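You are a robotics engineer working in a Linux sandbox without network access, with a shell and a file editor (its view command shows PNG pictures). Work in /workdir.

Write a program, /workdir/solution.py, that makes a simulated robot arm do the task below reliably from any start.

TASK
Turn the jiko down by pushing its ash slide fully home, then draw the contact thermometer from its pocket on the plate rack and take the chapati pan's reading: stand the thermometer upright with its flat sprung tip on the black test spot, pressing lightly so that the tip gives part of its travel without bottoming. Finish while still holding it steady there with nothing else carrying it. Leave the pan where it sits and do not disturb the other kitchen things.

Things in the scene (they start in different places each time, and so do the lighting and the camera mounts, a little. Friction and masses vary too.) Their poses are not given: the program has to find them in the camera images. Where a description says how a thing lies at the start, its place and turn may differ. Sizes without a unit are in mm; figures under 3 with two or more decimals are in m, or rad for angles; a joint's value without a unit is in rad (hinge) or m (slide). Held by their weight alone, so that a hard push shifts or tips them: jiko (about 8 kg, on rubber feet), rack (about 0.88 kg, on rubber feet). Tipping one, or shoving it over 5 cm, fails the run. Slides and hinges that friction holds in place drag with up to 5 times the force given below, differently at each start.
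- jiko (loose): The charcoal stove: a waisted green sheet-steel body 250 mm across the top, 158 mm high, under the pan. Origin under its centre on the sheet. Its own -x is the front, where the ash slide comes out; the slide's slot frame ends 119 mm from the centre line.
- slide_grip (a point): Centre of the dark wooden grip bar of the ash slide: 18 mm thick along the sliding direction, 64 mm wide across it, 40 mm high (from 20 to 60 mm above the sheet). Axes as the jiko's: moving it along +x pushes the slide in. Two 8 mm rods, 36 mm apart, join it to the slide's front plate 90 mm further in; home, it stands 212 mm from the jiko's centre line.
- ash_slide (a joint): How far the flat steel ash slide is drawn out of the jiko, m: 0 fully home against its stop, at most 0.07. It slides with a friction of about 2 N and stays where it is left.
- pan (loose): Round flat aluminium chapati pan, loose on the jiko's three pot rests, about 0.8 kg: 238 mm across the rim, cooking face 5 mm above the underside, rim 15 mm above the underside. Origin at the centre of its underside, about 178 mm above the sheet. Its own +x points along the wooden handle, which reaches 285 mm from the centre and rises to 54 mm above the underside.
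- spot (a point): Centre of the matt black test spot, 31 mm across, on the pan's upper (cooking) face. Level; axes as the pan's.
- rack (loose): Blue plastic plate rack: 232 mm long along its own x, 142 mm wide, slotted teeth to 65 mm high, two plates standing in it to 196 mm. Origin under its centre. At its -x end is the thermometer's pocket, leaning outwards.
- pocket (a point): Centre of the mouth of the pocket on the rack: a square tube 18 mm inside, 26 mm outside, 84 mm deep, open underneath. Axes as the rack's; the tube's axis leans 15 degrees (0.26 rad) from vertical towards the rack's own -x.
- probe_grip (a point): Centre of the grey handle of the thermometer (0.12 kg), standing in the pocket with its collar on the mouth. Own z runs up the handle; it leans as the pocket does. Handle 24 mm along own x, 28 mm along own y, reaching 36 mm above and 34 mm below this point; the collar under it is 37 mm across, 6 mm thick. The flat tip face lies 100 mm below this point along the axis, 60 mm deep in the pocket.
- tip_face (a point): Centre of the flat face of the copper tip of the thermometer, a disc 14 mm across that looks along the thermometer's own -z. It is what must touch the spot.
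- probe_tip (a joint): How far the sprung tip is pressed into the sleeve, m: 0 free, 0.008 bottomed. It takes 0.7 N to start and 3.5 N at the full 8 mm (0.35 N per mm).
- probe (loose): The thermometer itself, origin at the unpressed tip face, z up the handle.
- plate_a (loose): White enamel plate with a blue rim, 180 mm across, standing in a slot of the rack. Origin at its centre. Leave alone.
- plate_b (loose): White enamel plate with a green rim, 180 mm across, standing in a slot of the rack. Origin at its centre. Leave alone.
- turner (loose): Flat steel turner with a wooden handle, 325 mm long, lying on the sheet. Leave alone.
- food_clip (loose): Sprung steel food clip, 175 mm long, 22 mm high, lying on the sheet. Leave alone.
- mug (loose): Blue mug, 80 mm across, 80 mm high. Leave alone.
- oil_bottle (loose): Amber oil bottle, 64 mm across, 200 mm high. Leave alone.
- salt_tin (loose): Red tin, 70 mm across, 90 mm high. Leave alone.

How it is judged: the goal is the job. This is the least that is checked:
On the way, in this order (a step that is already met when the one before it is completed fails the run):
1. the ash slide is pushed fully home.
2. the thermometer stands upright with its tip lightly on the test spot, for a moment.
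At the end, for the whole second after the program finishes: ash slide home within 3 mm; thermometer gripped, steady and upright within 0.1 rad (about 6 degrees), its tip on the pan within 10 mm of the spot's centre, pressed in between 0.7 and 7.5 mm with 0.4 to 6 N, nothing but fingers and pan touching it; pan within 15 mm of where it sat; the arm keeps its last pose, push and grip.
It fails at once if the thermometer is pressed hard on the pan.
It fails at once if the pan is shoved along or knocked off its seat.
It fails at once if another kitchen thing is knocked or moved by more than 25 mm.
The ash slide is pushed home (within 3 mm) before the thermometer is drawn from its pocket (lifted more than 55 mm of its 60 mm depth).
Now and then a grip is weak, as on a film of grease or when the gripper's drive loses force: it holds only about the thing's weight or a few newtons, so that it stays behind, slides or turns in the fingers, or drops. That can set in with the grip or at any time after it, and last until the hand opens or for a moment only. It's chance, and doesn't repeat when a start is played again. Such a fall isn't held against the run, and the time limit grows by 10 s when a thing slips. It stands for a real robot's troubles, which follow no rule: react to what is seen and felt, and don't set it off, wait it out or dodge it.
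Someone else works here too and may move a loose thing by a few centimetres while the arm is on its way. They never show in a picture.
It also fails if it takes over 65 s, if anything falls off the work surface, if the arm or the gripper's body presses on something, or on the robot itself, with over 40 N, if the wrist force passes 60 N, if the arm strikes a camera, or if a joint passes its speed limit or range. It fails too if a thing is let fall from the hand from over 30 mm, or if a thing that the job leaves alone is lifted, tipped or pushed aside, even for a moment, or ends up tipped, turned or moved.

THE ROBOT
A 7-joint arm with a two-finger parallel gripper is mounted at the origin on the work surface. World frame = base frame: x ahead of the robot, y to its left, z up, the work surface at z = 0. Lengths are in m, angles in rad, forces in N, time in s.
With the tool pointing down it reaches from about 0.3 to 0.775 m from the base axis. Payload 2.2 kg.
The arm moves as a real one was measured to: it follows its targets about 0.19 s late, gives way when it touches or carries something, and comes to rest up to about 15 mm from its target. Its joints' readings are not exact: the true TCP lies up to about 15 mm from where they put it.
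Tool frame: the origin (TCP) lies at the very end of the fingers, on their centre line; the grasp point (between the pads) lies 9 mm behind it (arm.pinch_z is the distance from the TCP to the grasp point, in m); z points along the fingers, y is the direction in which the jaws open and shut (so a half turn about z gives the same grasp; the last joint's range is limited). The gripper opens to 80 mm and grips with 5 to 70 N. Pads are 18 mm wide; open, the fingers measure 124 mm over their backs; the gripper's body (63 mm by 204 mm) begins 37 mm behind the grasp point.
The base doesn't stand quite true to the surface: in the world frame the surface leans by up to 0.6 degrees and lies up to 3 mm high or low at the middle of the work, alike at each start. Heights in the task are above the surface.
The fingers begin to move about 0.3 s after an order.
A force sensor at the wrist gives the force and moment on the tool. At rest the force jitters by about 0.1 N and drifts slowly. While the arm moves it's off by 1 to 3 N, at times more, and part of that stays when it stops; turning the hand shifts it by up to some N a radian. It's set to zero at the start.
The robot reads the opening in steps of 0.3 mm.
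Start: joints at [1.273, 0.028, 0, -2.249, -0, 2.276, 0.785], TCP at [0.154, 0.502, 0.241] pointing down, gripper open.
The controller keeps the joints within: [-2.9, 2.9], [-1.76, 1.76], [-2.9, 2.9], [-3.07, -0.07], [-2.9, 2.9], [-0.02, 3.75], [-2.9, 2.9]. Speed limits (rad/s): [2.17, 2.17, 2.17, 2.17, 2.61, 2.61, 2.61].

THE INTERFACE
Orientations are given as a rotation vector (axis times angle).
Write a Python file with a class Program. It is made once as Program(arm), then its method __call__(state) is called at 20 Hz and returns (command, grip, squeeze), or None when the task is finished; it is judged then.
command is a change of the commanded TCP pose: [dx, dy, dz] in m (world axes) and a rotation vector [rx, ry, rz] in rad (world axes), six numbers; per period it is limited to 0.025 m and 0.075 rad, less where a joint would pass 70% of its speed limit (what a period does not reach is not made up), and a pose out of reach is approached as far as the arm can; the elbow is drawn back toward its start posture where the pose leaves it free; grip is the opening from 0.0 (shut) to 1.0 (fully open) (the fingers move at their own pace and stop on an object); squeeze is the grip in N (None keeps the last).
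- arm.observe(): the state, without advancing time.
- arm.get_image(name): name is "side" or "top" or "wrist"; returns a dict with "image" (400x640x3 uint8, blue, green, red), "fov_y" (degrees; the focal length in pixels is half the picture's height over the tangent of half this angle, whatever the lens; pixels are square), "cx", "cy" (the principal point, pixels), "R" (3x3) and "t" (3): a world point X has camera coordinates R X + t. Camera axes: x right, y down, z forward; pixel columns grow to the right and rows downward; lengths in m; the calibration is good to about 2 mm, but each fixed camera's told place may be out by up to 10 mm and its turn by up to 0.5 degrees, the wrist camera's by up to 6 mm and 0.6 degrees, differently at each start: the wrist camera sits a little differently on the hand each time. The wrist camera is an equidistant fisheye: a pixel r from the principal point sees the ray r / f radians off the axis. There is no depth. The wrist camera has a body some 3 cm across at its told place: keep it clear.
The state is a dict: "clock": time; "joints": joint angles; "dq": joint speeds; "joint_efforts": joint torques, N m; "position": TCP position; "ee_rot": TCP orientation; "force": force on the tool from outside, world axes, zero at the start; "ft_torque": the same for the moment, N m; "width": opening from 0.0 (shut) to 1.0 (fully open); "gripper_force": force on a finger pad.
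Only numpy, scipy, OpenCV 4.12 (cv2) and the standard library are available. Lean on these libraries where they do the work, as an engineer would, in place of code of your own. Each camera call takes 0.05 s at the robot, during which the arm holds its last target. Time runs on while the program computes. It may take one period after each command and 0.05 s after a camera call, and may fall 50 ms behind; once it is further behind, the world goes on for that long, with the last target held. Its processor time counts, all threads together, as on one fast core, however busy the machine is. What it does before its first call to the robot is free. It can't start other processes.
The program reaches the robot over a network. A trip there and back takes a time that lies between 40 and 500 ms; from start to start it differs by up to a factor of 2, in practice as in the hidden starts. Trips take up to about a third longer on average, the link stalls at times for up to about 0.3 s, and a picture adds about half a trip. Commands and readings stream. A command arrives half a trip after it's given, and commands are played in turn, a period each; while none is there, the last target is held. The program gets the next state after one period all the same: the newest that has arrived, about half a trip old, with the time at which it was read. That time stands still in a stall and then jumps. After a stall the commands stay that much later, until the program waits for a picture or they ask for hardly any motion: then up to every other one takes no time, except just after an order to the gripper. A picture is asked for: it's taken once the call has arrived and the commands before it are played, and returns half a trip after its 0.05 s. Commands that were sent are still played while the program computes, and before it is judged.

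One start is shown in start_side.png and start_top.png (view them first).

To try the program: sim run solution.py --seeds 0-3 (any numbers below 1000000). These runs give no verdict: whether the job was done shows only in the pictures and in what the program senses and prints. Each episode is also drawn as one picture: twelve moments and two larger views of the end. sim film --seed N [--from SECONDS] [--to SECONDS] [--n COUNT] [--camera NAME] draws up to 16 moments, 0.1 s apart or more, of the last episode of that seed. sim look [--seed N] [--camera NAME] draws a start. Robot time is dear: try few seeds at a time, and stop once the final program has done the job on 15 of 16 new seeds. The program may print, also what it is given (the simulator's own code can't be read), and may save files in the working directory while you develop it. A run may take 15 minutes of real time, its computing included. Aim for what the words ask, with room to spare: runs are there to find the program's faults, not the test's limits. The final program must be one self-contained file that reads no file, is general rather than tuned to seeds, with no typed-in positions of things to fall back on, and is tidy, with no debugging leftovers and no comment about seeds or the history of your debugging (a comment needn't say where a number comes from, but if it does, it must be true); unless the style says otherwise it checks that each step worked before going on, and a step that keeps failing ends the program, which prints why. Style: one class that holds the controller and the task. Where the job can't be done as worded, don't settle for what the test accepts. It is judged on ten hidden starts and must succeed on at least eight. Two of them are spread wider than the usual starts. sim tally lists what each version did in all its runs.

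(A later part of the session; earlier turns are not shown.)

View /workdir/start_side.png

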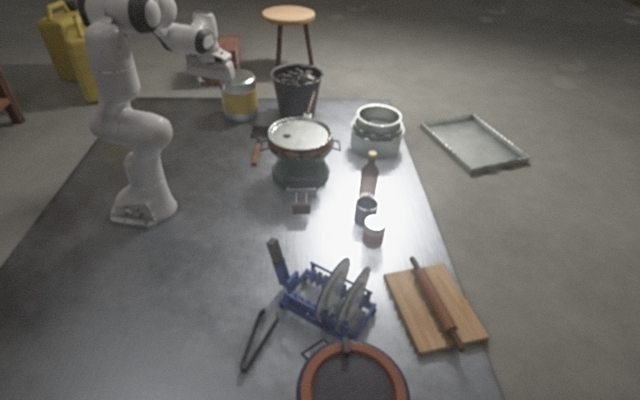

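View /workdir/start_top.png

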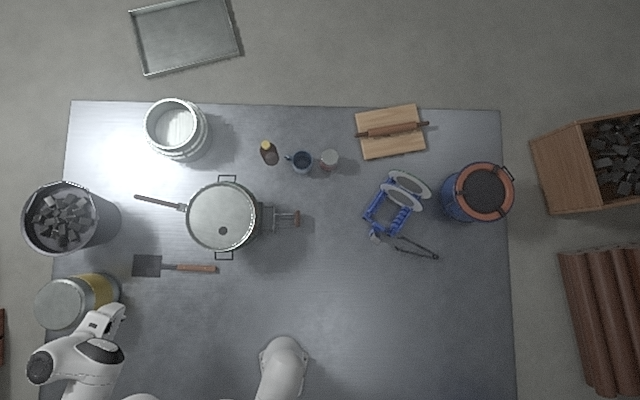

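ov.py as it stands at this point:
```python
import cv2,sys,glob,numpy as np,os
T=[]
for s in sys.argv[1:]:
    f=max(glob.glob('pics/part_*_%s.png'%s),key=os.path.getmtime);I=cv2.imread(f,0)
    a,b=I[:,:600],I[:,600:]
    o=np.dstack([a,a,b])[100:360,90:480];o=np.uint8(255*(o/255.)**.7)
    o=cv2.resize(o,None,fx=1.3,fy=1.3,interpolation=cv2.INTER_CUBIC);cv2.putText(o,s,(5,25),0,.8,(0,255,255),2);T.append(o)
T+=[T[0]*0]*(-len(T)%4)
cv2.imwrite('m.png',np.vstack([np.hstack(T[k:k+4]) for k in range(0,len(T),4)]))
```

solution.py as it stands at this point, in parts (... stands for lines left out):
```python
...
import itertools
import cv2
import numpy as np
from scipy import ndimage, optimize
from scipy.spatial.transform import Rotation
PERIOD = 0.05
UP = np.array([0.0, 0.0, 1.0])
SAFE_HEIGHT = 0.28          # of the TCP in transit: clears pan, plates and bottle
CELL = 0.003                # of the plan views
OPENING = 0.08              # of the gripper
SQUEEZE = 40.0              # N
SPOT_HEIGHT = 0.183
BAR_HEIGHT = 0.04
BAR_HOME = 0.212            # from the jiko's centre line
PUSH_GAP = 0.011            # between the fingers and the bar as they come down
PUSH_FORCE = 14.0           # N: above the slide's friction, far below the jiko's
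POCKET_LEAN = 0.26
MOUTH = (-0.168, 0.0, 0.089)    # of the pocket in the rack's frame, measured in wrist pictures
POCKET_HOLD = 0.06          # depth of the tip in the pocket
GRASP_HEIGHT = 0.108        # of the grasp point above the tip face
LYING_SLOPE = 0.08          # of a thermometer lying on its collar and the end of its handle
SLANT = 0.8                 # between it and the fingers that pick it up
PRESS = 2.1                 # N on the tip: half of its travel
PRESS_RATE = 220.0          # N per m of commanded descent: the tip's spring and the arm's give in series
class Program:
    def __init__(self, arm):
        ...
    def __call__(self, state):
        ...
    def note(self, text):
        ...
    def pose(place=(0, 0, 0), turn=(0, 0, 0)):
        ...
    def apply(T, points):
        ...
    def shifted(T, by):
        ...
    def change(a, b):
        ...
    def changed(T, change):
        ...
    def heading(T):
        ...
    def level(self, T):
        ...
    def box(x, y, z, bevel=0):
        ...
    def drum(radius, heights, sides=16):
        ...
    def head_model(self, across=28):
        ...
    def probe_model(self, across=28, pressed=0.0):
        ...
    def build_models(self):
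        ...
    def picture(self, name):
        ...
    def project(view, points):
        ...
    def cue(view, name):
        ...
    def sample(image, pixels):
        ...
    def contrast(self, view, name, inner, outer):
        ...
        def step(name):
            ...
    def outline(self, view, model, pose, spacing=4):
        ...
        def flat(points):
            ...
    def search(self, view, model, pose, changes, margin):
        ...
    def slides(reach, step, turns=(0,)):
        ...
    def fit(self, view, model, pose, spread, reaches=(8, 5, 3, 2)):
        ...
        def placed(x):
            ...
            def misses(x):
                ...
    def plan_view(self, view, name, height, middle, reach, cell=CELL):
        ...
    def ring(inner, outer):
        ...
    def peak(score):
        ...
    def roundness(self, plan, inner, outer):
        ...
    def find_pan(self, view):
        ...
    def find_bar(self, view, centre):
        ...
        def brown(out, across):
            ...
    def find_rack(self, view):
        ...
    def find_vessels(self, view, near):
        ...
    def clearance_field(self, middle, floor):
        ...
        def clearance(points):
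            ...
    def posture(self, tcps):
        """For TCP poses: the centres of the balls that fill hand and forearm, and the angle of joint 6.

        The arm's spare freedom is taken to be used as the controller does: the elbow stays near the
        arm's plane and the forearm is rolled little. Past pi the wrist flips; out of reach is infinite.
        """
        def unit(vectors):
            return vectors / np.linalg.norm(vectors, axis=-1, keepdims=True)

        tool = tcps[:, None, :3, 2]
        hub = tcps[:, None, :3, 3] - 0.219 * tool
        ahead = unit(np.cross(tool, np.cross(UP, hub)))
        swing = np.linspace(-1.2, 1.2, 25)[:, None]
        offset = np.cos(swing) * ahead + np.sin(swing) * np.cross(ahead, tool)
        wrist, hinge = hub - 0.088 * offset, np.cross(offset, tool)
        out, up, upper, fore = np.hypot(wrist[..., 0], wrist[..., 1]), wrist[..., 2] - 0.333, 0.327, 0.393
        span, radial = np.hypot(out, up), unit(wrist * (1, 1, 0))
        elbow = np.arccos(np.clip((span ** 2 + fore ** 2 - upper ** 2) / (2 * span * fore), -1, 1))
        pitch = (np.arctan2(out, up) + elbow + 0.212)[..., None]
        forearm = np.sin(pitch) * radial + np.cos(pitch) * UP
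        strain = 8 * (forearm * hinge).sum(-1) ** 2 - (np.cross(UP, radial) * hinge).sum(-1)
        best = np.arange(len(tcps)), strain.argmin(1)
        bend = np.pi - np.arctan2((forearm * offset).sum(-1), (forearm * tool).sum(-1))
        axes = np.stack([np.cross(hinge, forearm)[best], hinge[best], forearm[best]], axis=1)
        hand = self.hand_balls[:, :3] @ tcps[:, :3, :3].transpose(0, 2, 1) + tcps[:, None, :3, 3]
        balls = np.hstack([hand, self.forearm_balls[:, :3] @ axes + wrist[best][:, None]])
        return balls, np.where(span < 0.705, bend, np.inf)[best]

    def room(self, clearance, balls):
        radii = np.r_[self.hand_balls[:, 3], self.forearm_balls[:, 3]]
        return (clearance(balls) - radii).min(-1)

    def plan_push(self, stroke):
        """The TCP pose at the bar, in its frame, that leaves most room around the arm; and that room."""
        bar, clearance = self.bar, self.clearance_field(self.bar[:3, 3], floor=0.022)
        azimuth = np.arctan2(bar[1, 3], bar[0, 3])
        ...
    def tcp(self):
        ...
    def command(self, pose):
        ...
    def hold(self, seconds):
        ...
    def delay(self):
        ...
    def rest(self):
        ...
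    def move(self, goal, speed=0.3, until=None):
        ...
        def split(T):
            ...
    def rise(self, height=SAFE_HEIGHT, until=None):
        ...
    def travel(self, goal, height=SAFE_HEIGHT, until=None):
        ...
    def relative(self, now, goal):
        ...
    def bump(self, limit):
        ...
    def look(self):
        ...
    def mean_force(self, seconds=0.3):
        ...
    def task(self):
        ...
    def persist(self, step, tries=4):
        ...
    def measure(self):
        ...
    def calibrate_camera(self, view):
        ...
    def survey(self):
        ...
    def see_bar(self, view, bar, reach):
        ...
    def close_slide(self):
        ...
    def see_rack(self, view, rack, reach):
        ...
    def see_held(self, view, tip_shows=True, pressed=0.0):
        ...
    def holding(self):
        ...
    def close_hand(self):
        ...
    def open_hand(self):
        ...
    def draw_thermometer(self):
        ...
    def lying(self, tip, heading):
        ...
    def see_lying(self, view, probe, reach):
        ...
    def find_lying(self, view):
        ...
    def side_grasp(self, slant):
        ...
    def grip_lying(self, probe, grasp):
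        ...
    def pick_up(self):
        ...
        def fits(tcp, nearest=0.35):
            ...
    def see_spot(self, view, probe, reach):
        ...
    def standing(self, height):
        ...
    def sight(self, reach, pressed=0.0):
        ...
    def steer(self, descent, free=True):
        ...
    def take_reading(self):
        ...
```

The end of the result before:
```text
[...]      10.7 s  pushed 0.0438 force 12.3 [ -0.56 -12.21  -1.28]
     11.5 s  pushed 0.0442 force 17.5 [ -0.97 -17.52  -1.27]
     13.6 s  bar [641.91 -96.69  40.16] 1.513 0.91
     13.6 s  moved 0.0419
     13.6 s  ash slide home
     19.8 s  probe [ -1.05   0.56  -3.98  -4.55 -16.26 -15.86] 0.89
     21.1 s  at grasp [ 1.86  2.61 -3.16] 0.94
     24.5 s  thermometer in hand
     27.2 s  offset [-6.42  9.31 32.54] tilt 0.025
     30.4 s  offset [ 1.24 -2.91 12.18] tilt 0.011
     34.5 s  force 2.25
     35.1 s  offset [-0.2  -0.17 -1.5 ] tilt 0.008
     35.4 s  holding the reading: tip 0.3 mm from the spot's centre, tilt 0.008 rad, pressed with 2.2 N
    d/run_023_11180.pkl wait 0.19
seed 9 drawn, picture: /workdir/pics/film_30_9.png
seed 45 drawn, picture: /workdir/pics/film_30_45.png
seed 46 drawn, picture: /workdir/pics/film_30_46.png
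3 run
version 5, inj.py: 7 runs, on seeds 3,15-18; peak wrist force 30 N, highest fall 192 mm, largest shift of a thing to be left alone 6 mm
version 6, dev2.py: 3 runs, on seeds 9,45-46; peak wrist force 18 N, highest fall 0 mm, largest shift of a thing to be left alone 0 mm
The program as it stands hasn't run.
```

```bash
cd /workdir && python3 - <<'E'
s=open('dbg.py').read()
def rep(a,b):
    global s
    assert s.count(a)==1,a
    s=s.replace(a,b)
rep('''        """For TCP poses: the centres of the balls that fill hand and forearm, and the angle of joint 6.

        The arm's spare freedom is taken to be used as the controller does: the elbow stays near the
        arm's plane and the forearm is rolled little. Past pi the wrist flips; out of reach is infinite.
        """''','''        """For TCP poses: the centres of the balls that fill hand and forearm, and the angle of joint 6.

        Of the ways joint 6 can swing about the tool's axis, the one is taken that keeps the elbow near
        the arm's plane with little roll of the forearm. The angle is infinite for a pose out of reach;
        past pi the wrist flips.
        """''')
rep('''        tool = tcps[:, None, :3, 2]
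        hub = tcps[:, None, :3, 3] - 0.219 * tool
''','''        shoulder, upper, fore, crank, reach = 0.333, 0.327, 0.393, 0.088, 0.219      # lengths of the links
        tool = tcps[:, None, :3, 2]
        hub = tcps[:, None, :3, 3] - reach * tool
''')
rep("hub - 0.088 * offset","hub - crank * offset")
rep("out, up, upper, fore = np.hypot(wrist[..., 0], wrist[..., 1]), wrist[..., 2] - 0.333, 0.327, 0.393","out, up = np.hypot(wrist[..., 0], wrist[..., 1]), wrist[..., 2] - shoulder")
rep('''    def room(self, clearance, balls):
''','''    def room(self, clearance, balls):
        """The narrowest gap between those balls and the things around."""
''')
open('dbg.py','w').write(s)
E
grep -v '#D$' dbg.py > solution.py; awk 'length>120' solution.py; grep -n 'self\.q\|#D\|seed' solution.py; python3 -m pyflakes solution.py 2>&1 | head; sim run solution.py --seeds 100-105; sim tally | tail -2
```

```text
seed 100: ran (34.72 s, 0.91 s of it while the program computed)
  peaks (forces smoothed over 0.04 s; joint_speed as a share of its limit): {'wrist_N': 18.35, 'joint_speed': 0.4}
  printed:
      0.5 s  pushing the slide about 57 mm, with 3 mm of room for the arm
     13.0 s  ash slide home
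     22.6 s  thermometer in hand
     33.3 s  holding the reading: tip 1.1 mm from the spot's centre, tilt 0.004 rad, pressed with 1.8 N
seed 101: ran (34.73 s, 0.9 s of it while the program computed)
  peaks (forces smoothed over 0.04 s; joint_speed as a share of its limit): {'wrist_N': 20.53, 'joint_speed': 0.37}
  printed:
      0.4 s  pushing the slide about 39 mm, with 23 mm of room for the arm
     13.5 s  ash slide home
     22.5 s  thermometer in hand
     33.4 s  holding the reading: tip 2.0 mm from the spot's centre, tilt 0.007 rad, pressed with 2.0 N
seed 102: ran (37.13 s, 0.9 s of it while the program computed)
  peaks (forces smoothed over 0.04 s; joint_speed as a share of its limit): {'wrist_N': 18.15, 'joint_speed': 0.55}
  printed:
      0.4 s  pushing the slide about 63 mm, with 22 mm of room for the arm
     14.4 s  ash slide home
     25.1 s  thermometer in hand
     35.8 s  holding the reading: tip 0.8 mm from the spot's centre, tilt 0.011 rad, pressed with 2.0 N
seed 103: ran (36.51 s, 0.94 s of it while the program computed)
  peaks (forces smoothed over 0.04 s; joint_speed as a share of its limit): {'wrist_N': 20.28, 'joint_speed': 0.49}
  printed:
      0.4 s  pushing the slide about 42 mm, with 11 mm of room for the arm
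     15.5 s  ash slide home
     25.6 s  thermometer in hand
     35.1 s  holding the reading: tip 1.1 mm from the spot's centre, tilt 0.011 rad, pressed with 2.1 N
seed 104: ran (36.44 s, 0.66 s of it while the program computed)
  peaks (forces smoothed over 0.04 s; joint_speed as a share of its limit): {'wrist_N': 18.99, 'joint_speed': 0.45}
  printed:
      0.4 s  pushing the slide about 36 mm, with 22 mm of room for the arm
     14.6 s  ash slide home
     24.0 s  thermometer in hand
     35.1 s  holding the reading: tip 0.7 mm from the spot's centre, tilt 0.000 rad, pressed with 1.9 N
seed 105: ran (34.3 s, 0.7 s of it while the program computed)
  peaks (forces smoothed over 0.04 s; joint_speed as a share of its limit): {'wrist_N': 21.91, 'joint_speed': 0.51}
  printed:
      0.3 s  pushing the slide about 30 mm, with 9 mm of room for the arm
     13.2 s  ash slide home
     22.9 s  thermometer in hand
     32.9 s  holding the reading: tip 0.7 mm from the spot's centre, tilt 0.004 rad, pressed with 1.9 N
seed 100 drawn, picture: /workdir/pics/film_36_100.png
seed 101 drawn, picture: /workdir/pics/film_36_101.png
seed 102 drawn, picture: /workdir/pics/film_36_102.png
seed 103 drawn, picture: /workdir/pics/film_36_103.png
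seed 104 drawn, picture: /workdir/pics/film_36_104.png
seed 105 drawn, picture: /workdir/pics/film_36_105.png
6 run
version 6, dev2.py: 3 runs, on seeds 9,45-46; peak wrist force 18 N, highest fall 0 mm, largest shift of a thing to be left alone 0 mm
version 7, solution.py as it stands: 6 runs, on seeds 100-105; peak wrist force 22 N, highest fall 0 mm, largest shift of a thing to be left alone 0 mm
```

View /workdir/pics/film_36_100.png

```bash
cd /workdir && sim run solution.py --seeds 106-110 | grep -v drawn; sim tally | tail -1
```

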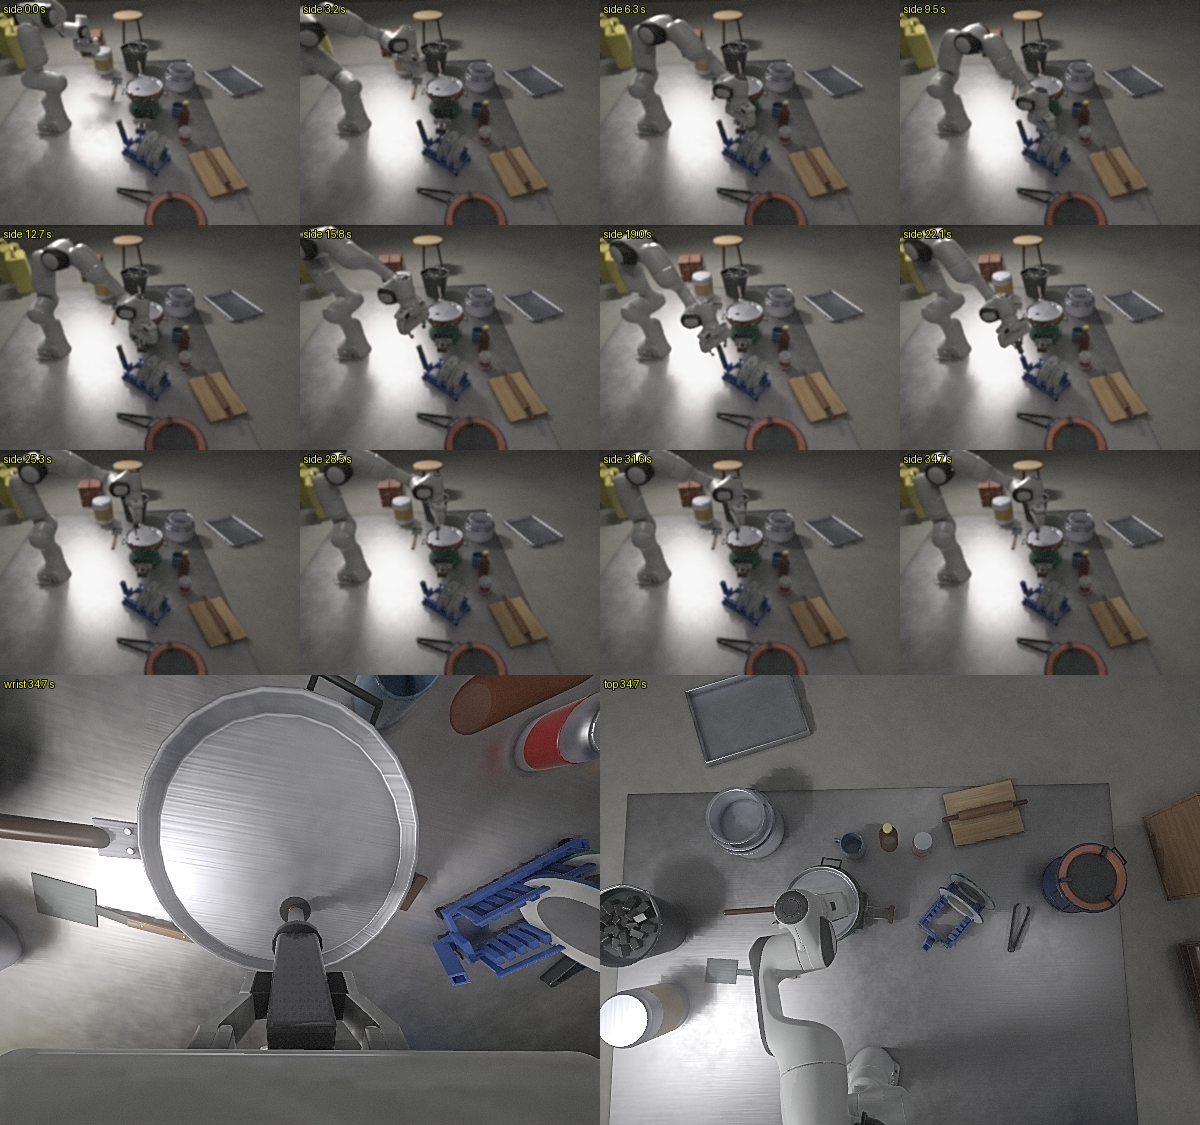

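```text
seed 106: ran (37.2 s, 0.84 s of it while the program computed)
  peaks (forces smoothed over 0.04 s; joint_speed as a share of its limit): {'wrist_N': 20.92, 'joint_speed': 0.34}
  printed:
      0.4 s  pushing the slide about 54 mm, with 22 mm of room for the arm
     15.0 s  ash slide home
     24.2 s  thermometer in hand
     35.8 s  holding the reading: tip 1.0 mm from the spot's centre, tilt 0.004 rad, pressed with 2.0 N
seed 107: ran (36.99 s, 0.81 s of it while the program computed)
  peaks (forces smoothed over 0.04 s; joint_speed as a share of its limit): {'wrist_N': 17.24, 'joint_speed': 0.42}
  printed:
      0.4 s  pushing the slide about 30 mm, with 24 mm of room for the arm
     14.9 s  ash slide home
     24.1 s  thermometer in hand
     35.6 s  holding the reading: tip 2.0 mm from the spot's centre, tilt 0.016 rad, pressed with 2.2 N
seed 108: ran (36.1 s, 0.86 s of it while the program computed)
  peaks (forces smoothed over 0.04 s; joint_speed as a share of its limit): {'wrist_N': 18.97, 'joint_speed': 0.34}
  printed:
      0.4 s  pushing the slide about 30 mm, with 22 mm of room for the arm
     14.4 s  ash slide home
     23.5 s  thermometer in hand
     34.7 s  holding the reading: tip 0.7 mm from the spot's centre, tilt 0.001 rad, pressed with 1.9 N
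seed 109: ran (37.21 s, 0.79 s of it while the program computed)
  peaks (forces smoothed over 0.04 s; joint_speed as a share of its limit): {'wrist_N': 15.07, 'joint_speed': 0.7}
  printed:
      0.5 s  pushing the slide about 39 mm, with 24 mm of room for the arm
     14.3 s  ash slide home
     25.0 s  thermometer in hand
     35.9 s  holding the reading: tip 1.7 mm from the spot's centre, tilt 0.009 rad, pressed with 1.8 N
seed 110: ran (35.91 s, 0.7 s of it while the program computed)
  peaks (forces smoothed over 0.04 s; joint_speed as a share of its limit): {'wrist_N': 16.7, 'joint_speed': 0.47}
  printed:
      0.4 s  pushing the slide about 36 mm, with 16 mm of room for the arm
     14.0 s  ash slide home
     23.7 s  thermometer in hand
     34.5 s  holding the reading: tip 0.6 mm from the spot's centre, tilt 0.002 rad, pressed with 2.1 N
5 run
version 7, solution.py as it stands: 11 runs, on seeds 100-110; peak wrist force 22 N, highest fall 0 mm, largest shift of a thing to be left alone 0 mm
```

```bash
cd /workdir && sim run solution.py --seeds 111-115 | grep -v drawn; sim tally | tail -1
cat > ends.py <<'E'
import cv2,glob,numpy as np
T=[]
for s in range(100,116):
    I=cv2.imread(glob.glob('pics/film_*_%d.png'%s)[0])[675:,:600][100:370,150:450].copy()
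    I=cv2.resize(I,None,fx=1.3,fy=1.3);cv2.putText(I,str(s),(5,25),0,.8,(0,255,255),2);T.append(I)
cv2.imwrite('m2.png',np.vstack([np.hstack(T[k:k+4]) for k in range(0,16,4)]))
E
python3 ends.py; for s in $(seq 100 115); do sim film --seed $s --camera top --n 2 >/dev/null; done; python3 ov.py $(seq 100 115)
```

View /workdir/m2.png

View /workdir/m.png

```text
seed 111: ran (35.51 s, 0.87 s of it while the program computed)
  peaks (forces smoothed over 0.04 s; joint_speed as a share of its limit): {'wrist_N': 14.45, 'joint_speed': 0.4}
  printed:
      0.4 s  pushing the slide about 30 mm, with 22 mm of room for the arm
     13.6 s  ash slide home
     22.9 s  thermometer in hand
     34.1 s  holding the reading: tip 1.3 mm from the spot's centre, tilt 0.006 rad, pressed with 1.6 N
seed 112: ran (35.75 s, 0.86 s of it while the program computed)
  peaks (forces smoothed over 0.04 s; joint_speed as a share of its limit): {'wrist_N': 18.56, 'joint_speed': 0.32}
  printed:
      0.5 s  pushing the slide about 27 mm, with 22 mm of room for the arm
     13.5 s  ash slide home
     22.8 s  thermometer in hand
     34.4 s  holding the reading: tip 1.2 mm from the spot's centre, tilt 0.018 rad, pressed with 1.9 N
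seed 113: ran (33.97 s, 0.78 s of it while the program computed)
  peaks (forces smoothed over 0.04 s; joint_speed as a share of its limit): {'wrist_N': 17.17, 'joint_speed': 0.41}
  printed:
      0.4 s  pushing the slide about 36 mm, with 23 mm of room for the arm
     13.7 s  ash slide home
     22.1 s  thermometer in hand
     32.6 s  holding the reading: tip 3.3 mm from the spot's centre, tilt 0.035 rad, pressed with 2.5 N
seed 114: ran (34.18 s, 0.86 s of it while the program computed)
  peaks (forces smoothed over 0.04 s; joint_speed as a share of its limit): {'wrist_N': 21.42, 'joint_speed': 0.44}
  printed:
      0.4 s  pushing the slide about 21 mm, with 24 mm of room for the arm
     13.3 s  ash slide home
     21.9 s  thermometer in hand
     32.8 s  holding the reading: tip 2.6 mm from the spot's centre, tilt 0.011 rad, pressed with 2.0 N
seed 115: ran (54.36 s, 1.15 s of it while the program computed)
  peaks (forces smoothed over 0.04 s; joint_speed as a share of its limit): {'wrist_N': 15.92, 'joint_speed': 0.39}
  printed:
      0.4 s  pushing the slide about 18 mm, with 21 mm of room for the arm
     13.2 s  ash slide home
     24.1 s  the thermometer slipped in the fingers
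     33.9 s  the thermometer slipped in the fingers
     42.1 s  thermometer in hand
     53.0 s  holding the reading: tip 1.3 mm from the spot's centre, tilt 0.004 rad, pressed with 1.9 N
5 run
version 7, solution.py as it stands: 16 runs, on seeds 100-115; peak wrist force 22 N, highest fall 0 mm, largest shift of a thing to be left alone 0 mm
```

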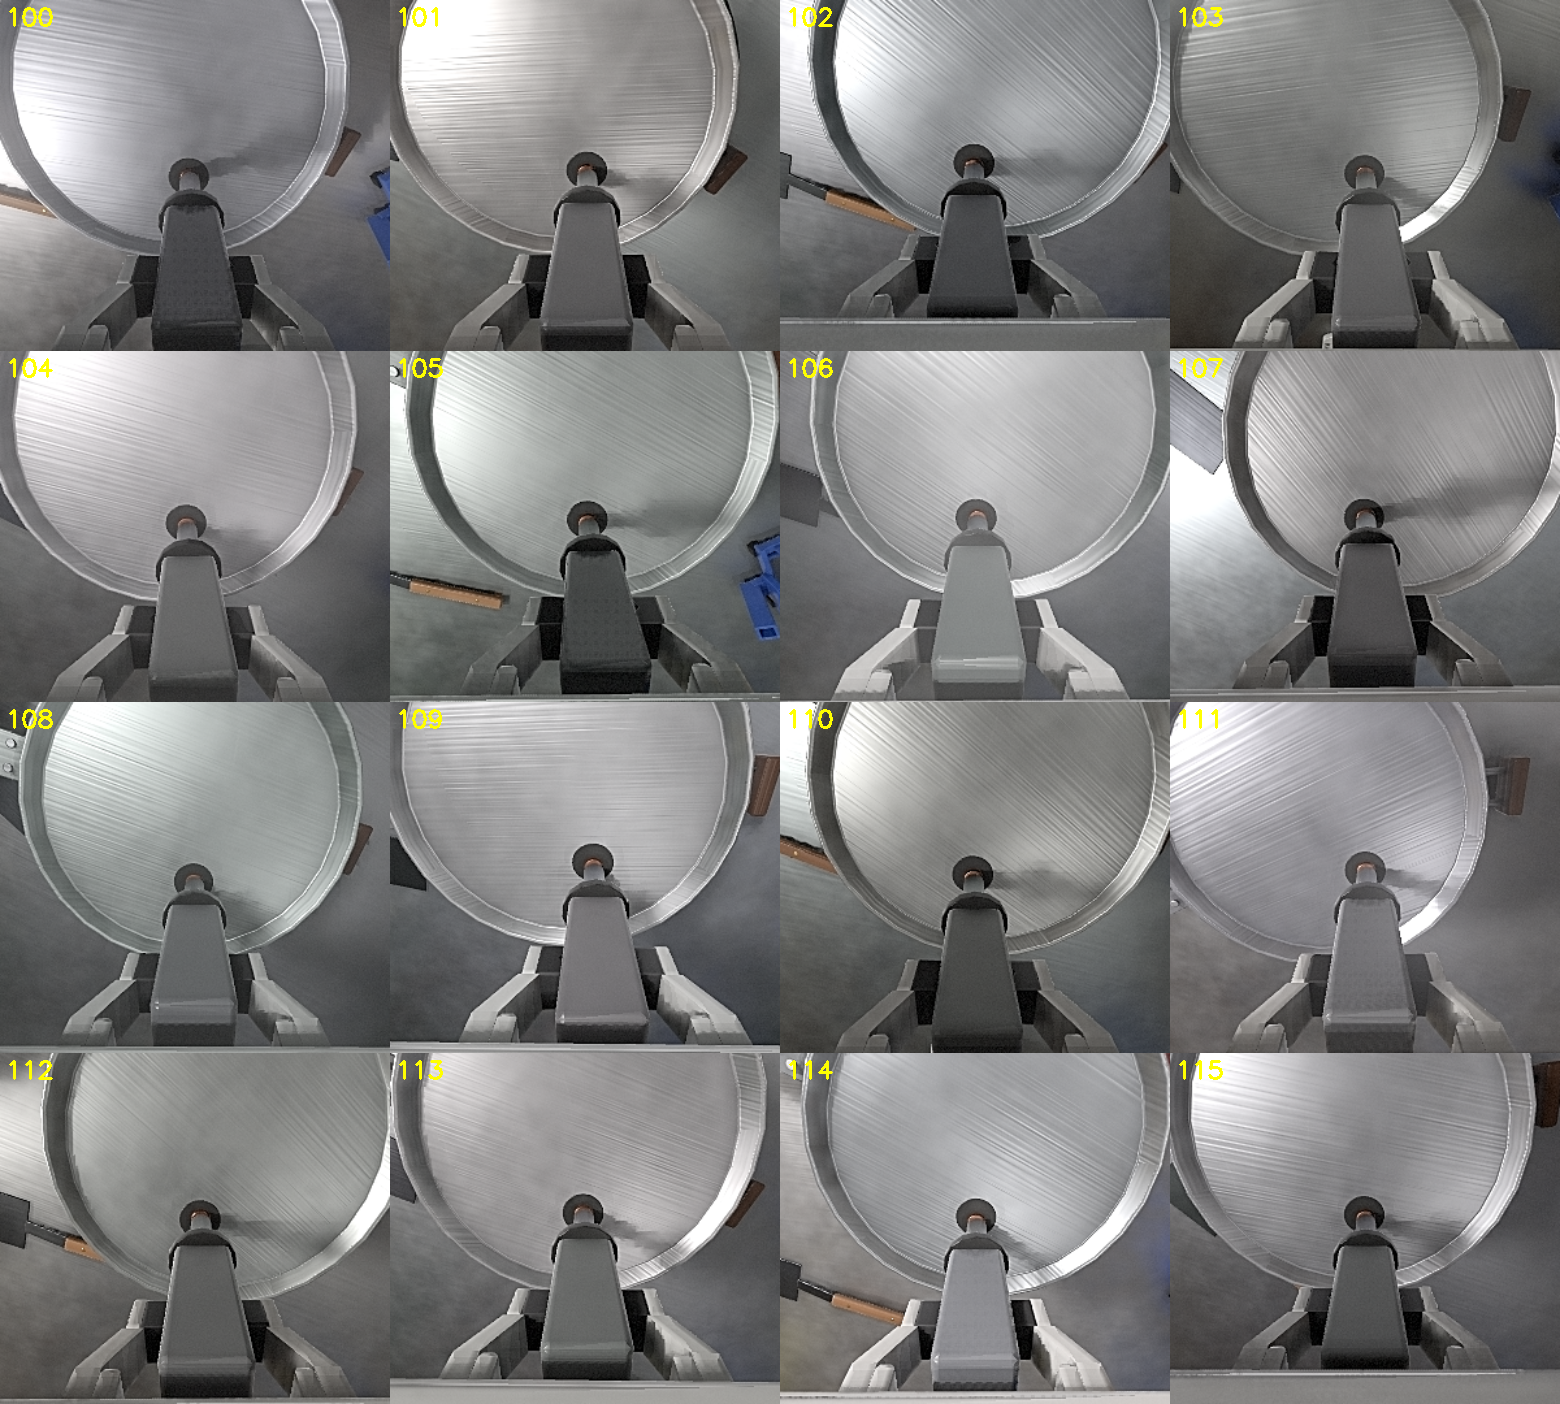

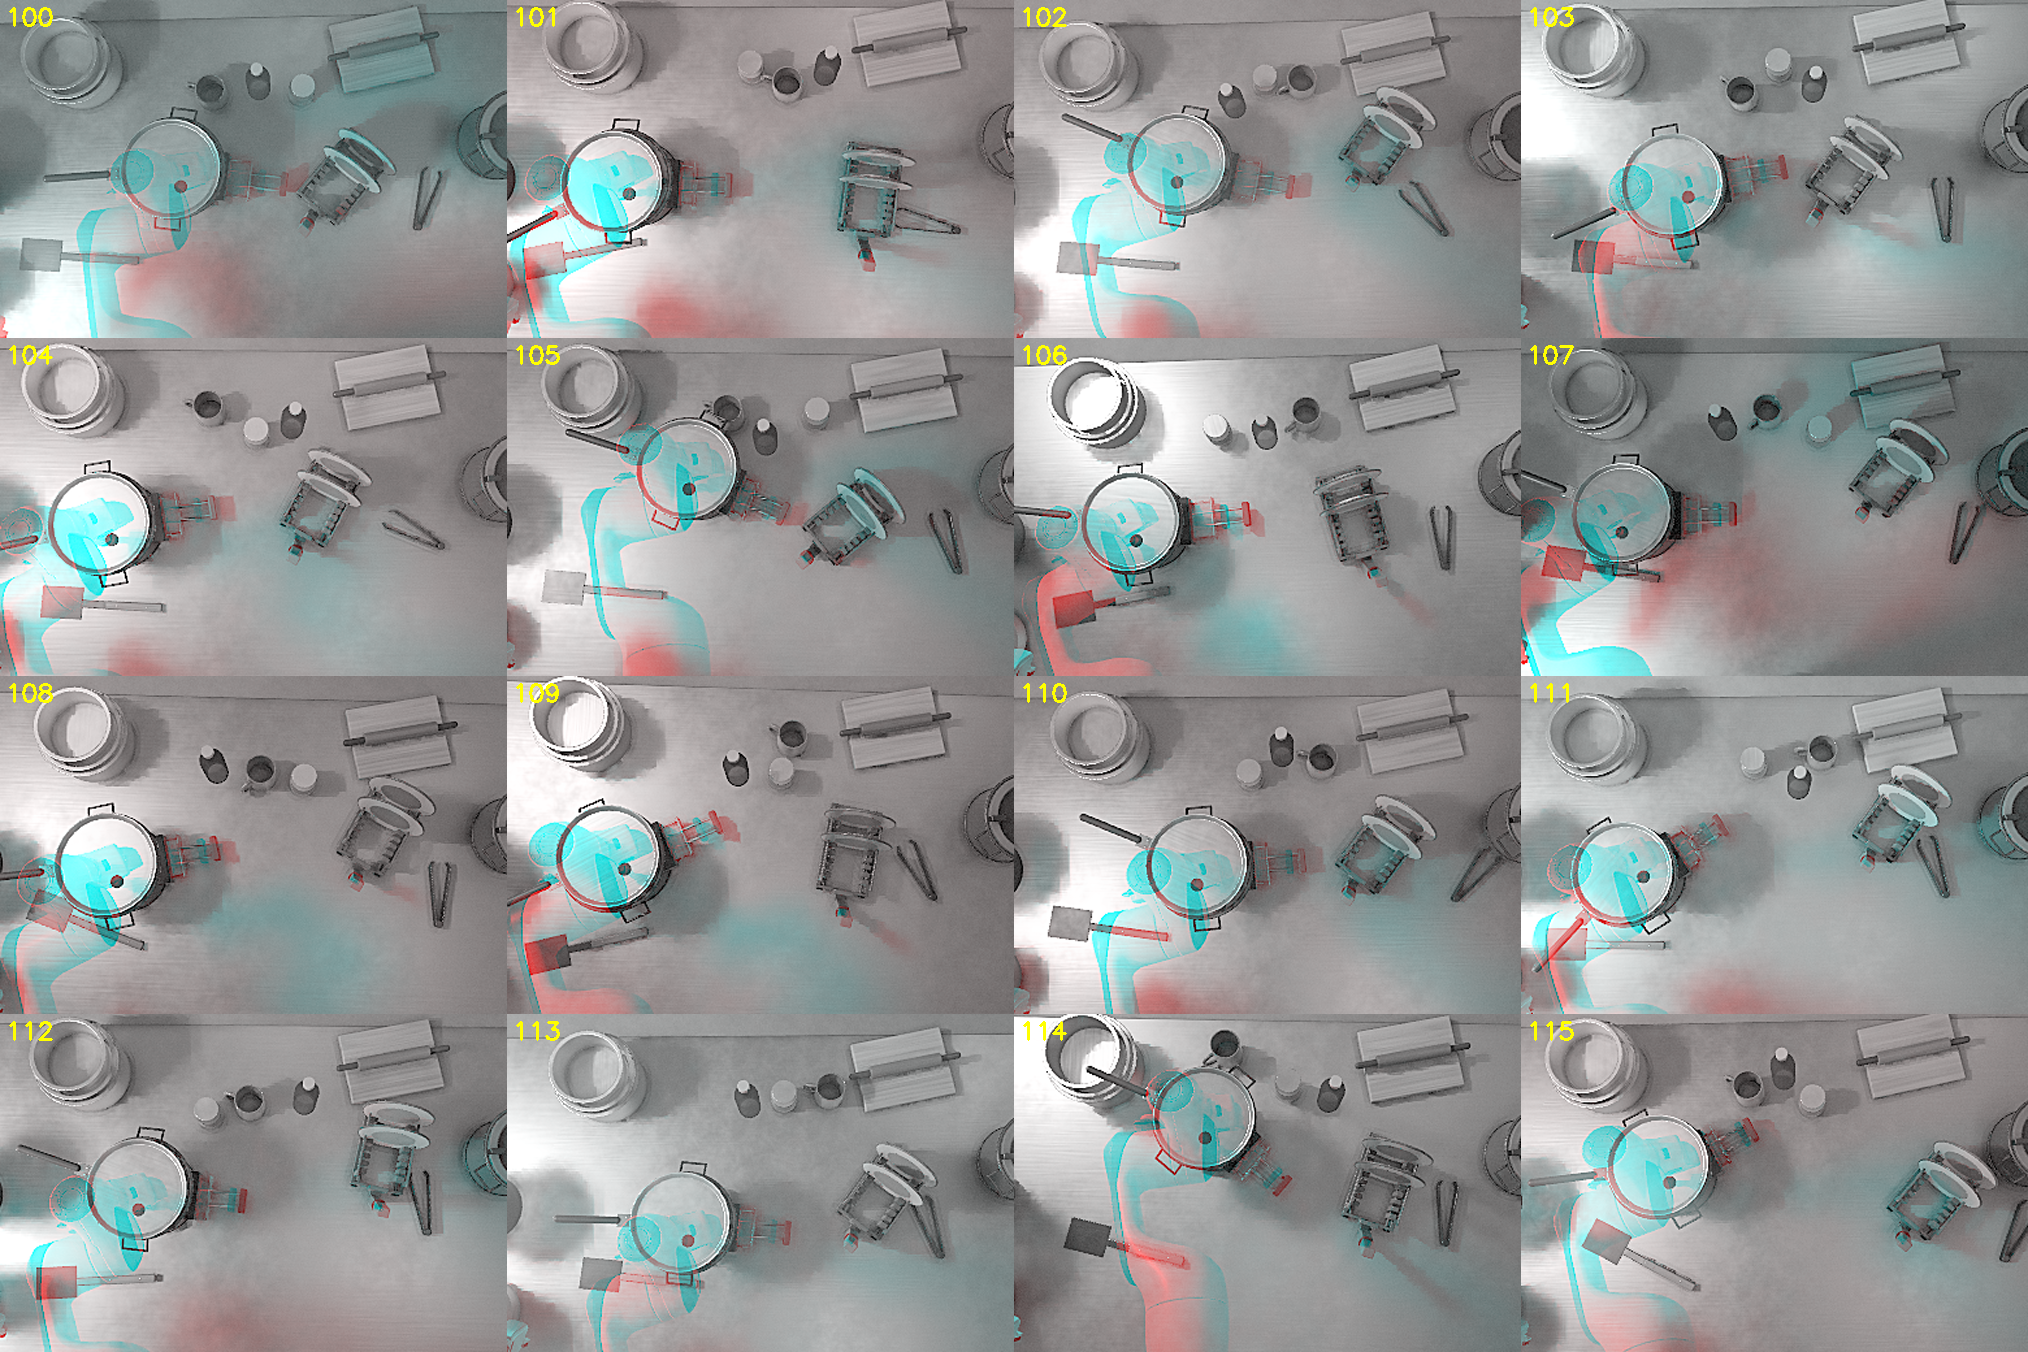

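```bash
cd /workdir && sim film --seed 115 --camera wrist --n 16 --from 18.5 --to 42 | tee /tmp/f; cp $(awk '{print $2}' /tmp/f) m.png
```

View /workdir/m.png

```text
picture: /workdir/pics/part_42_115.png
```

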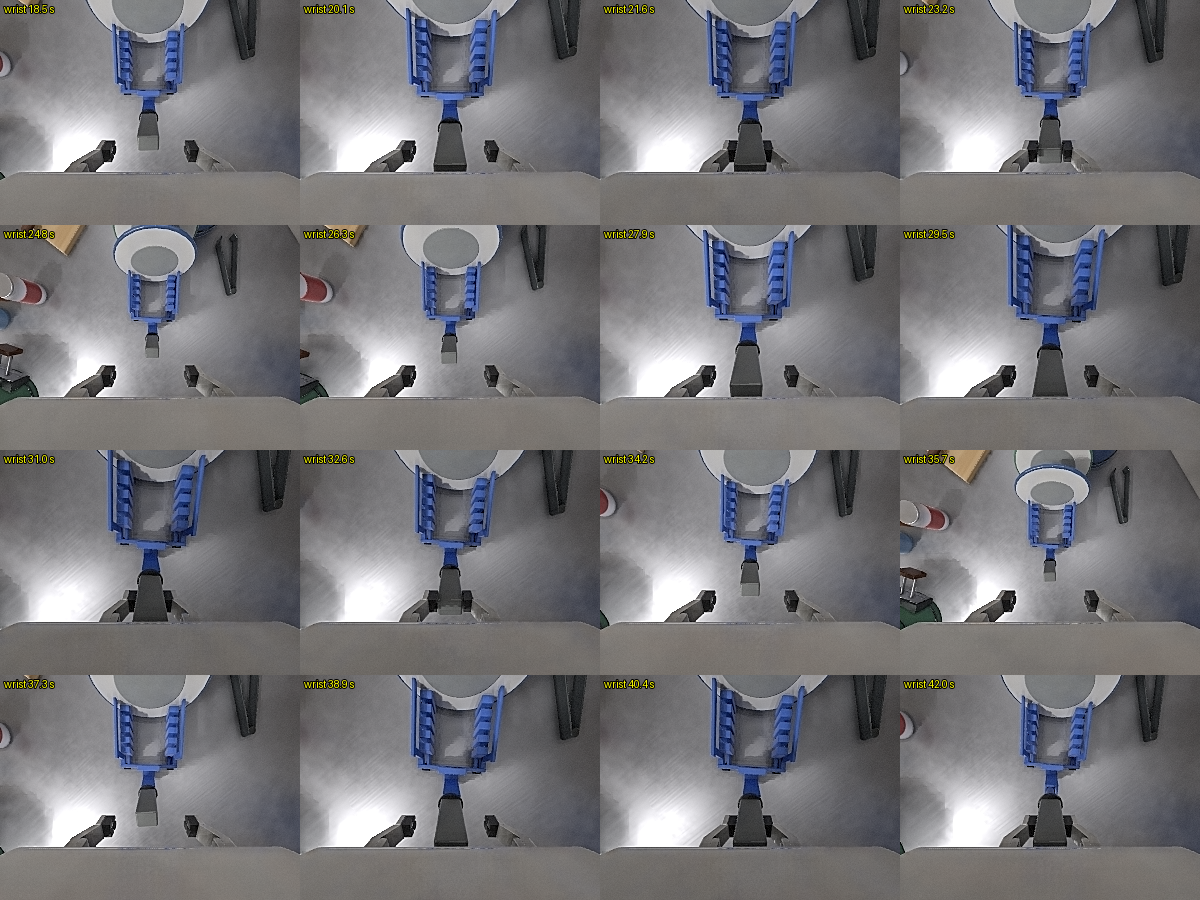

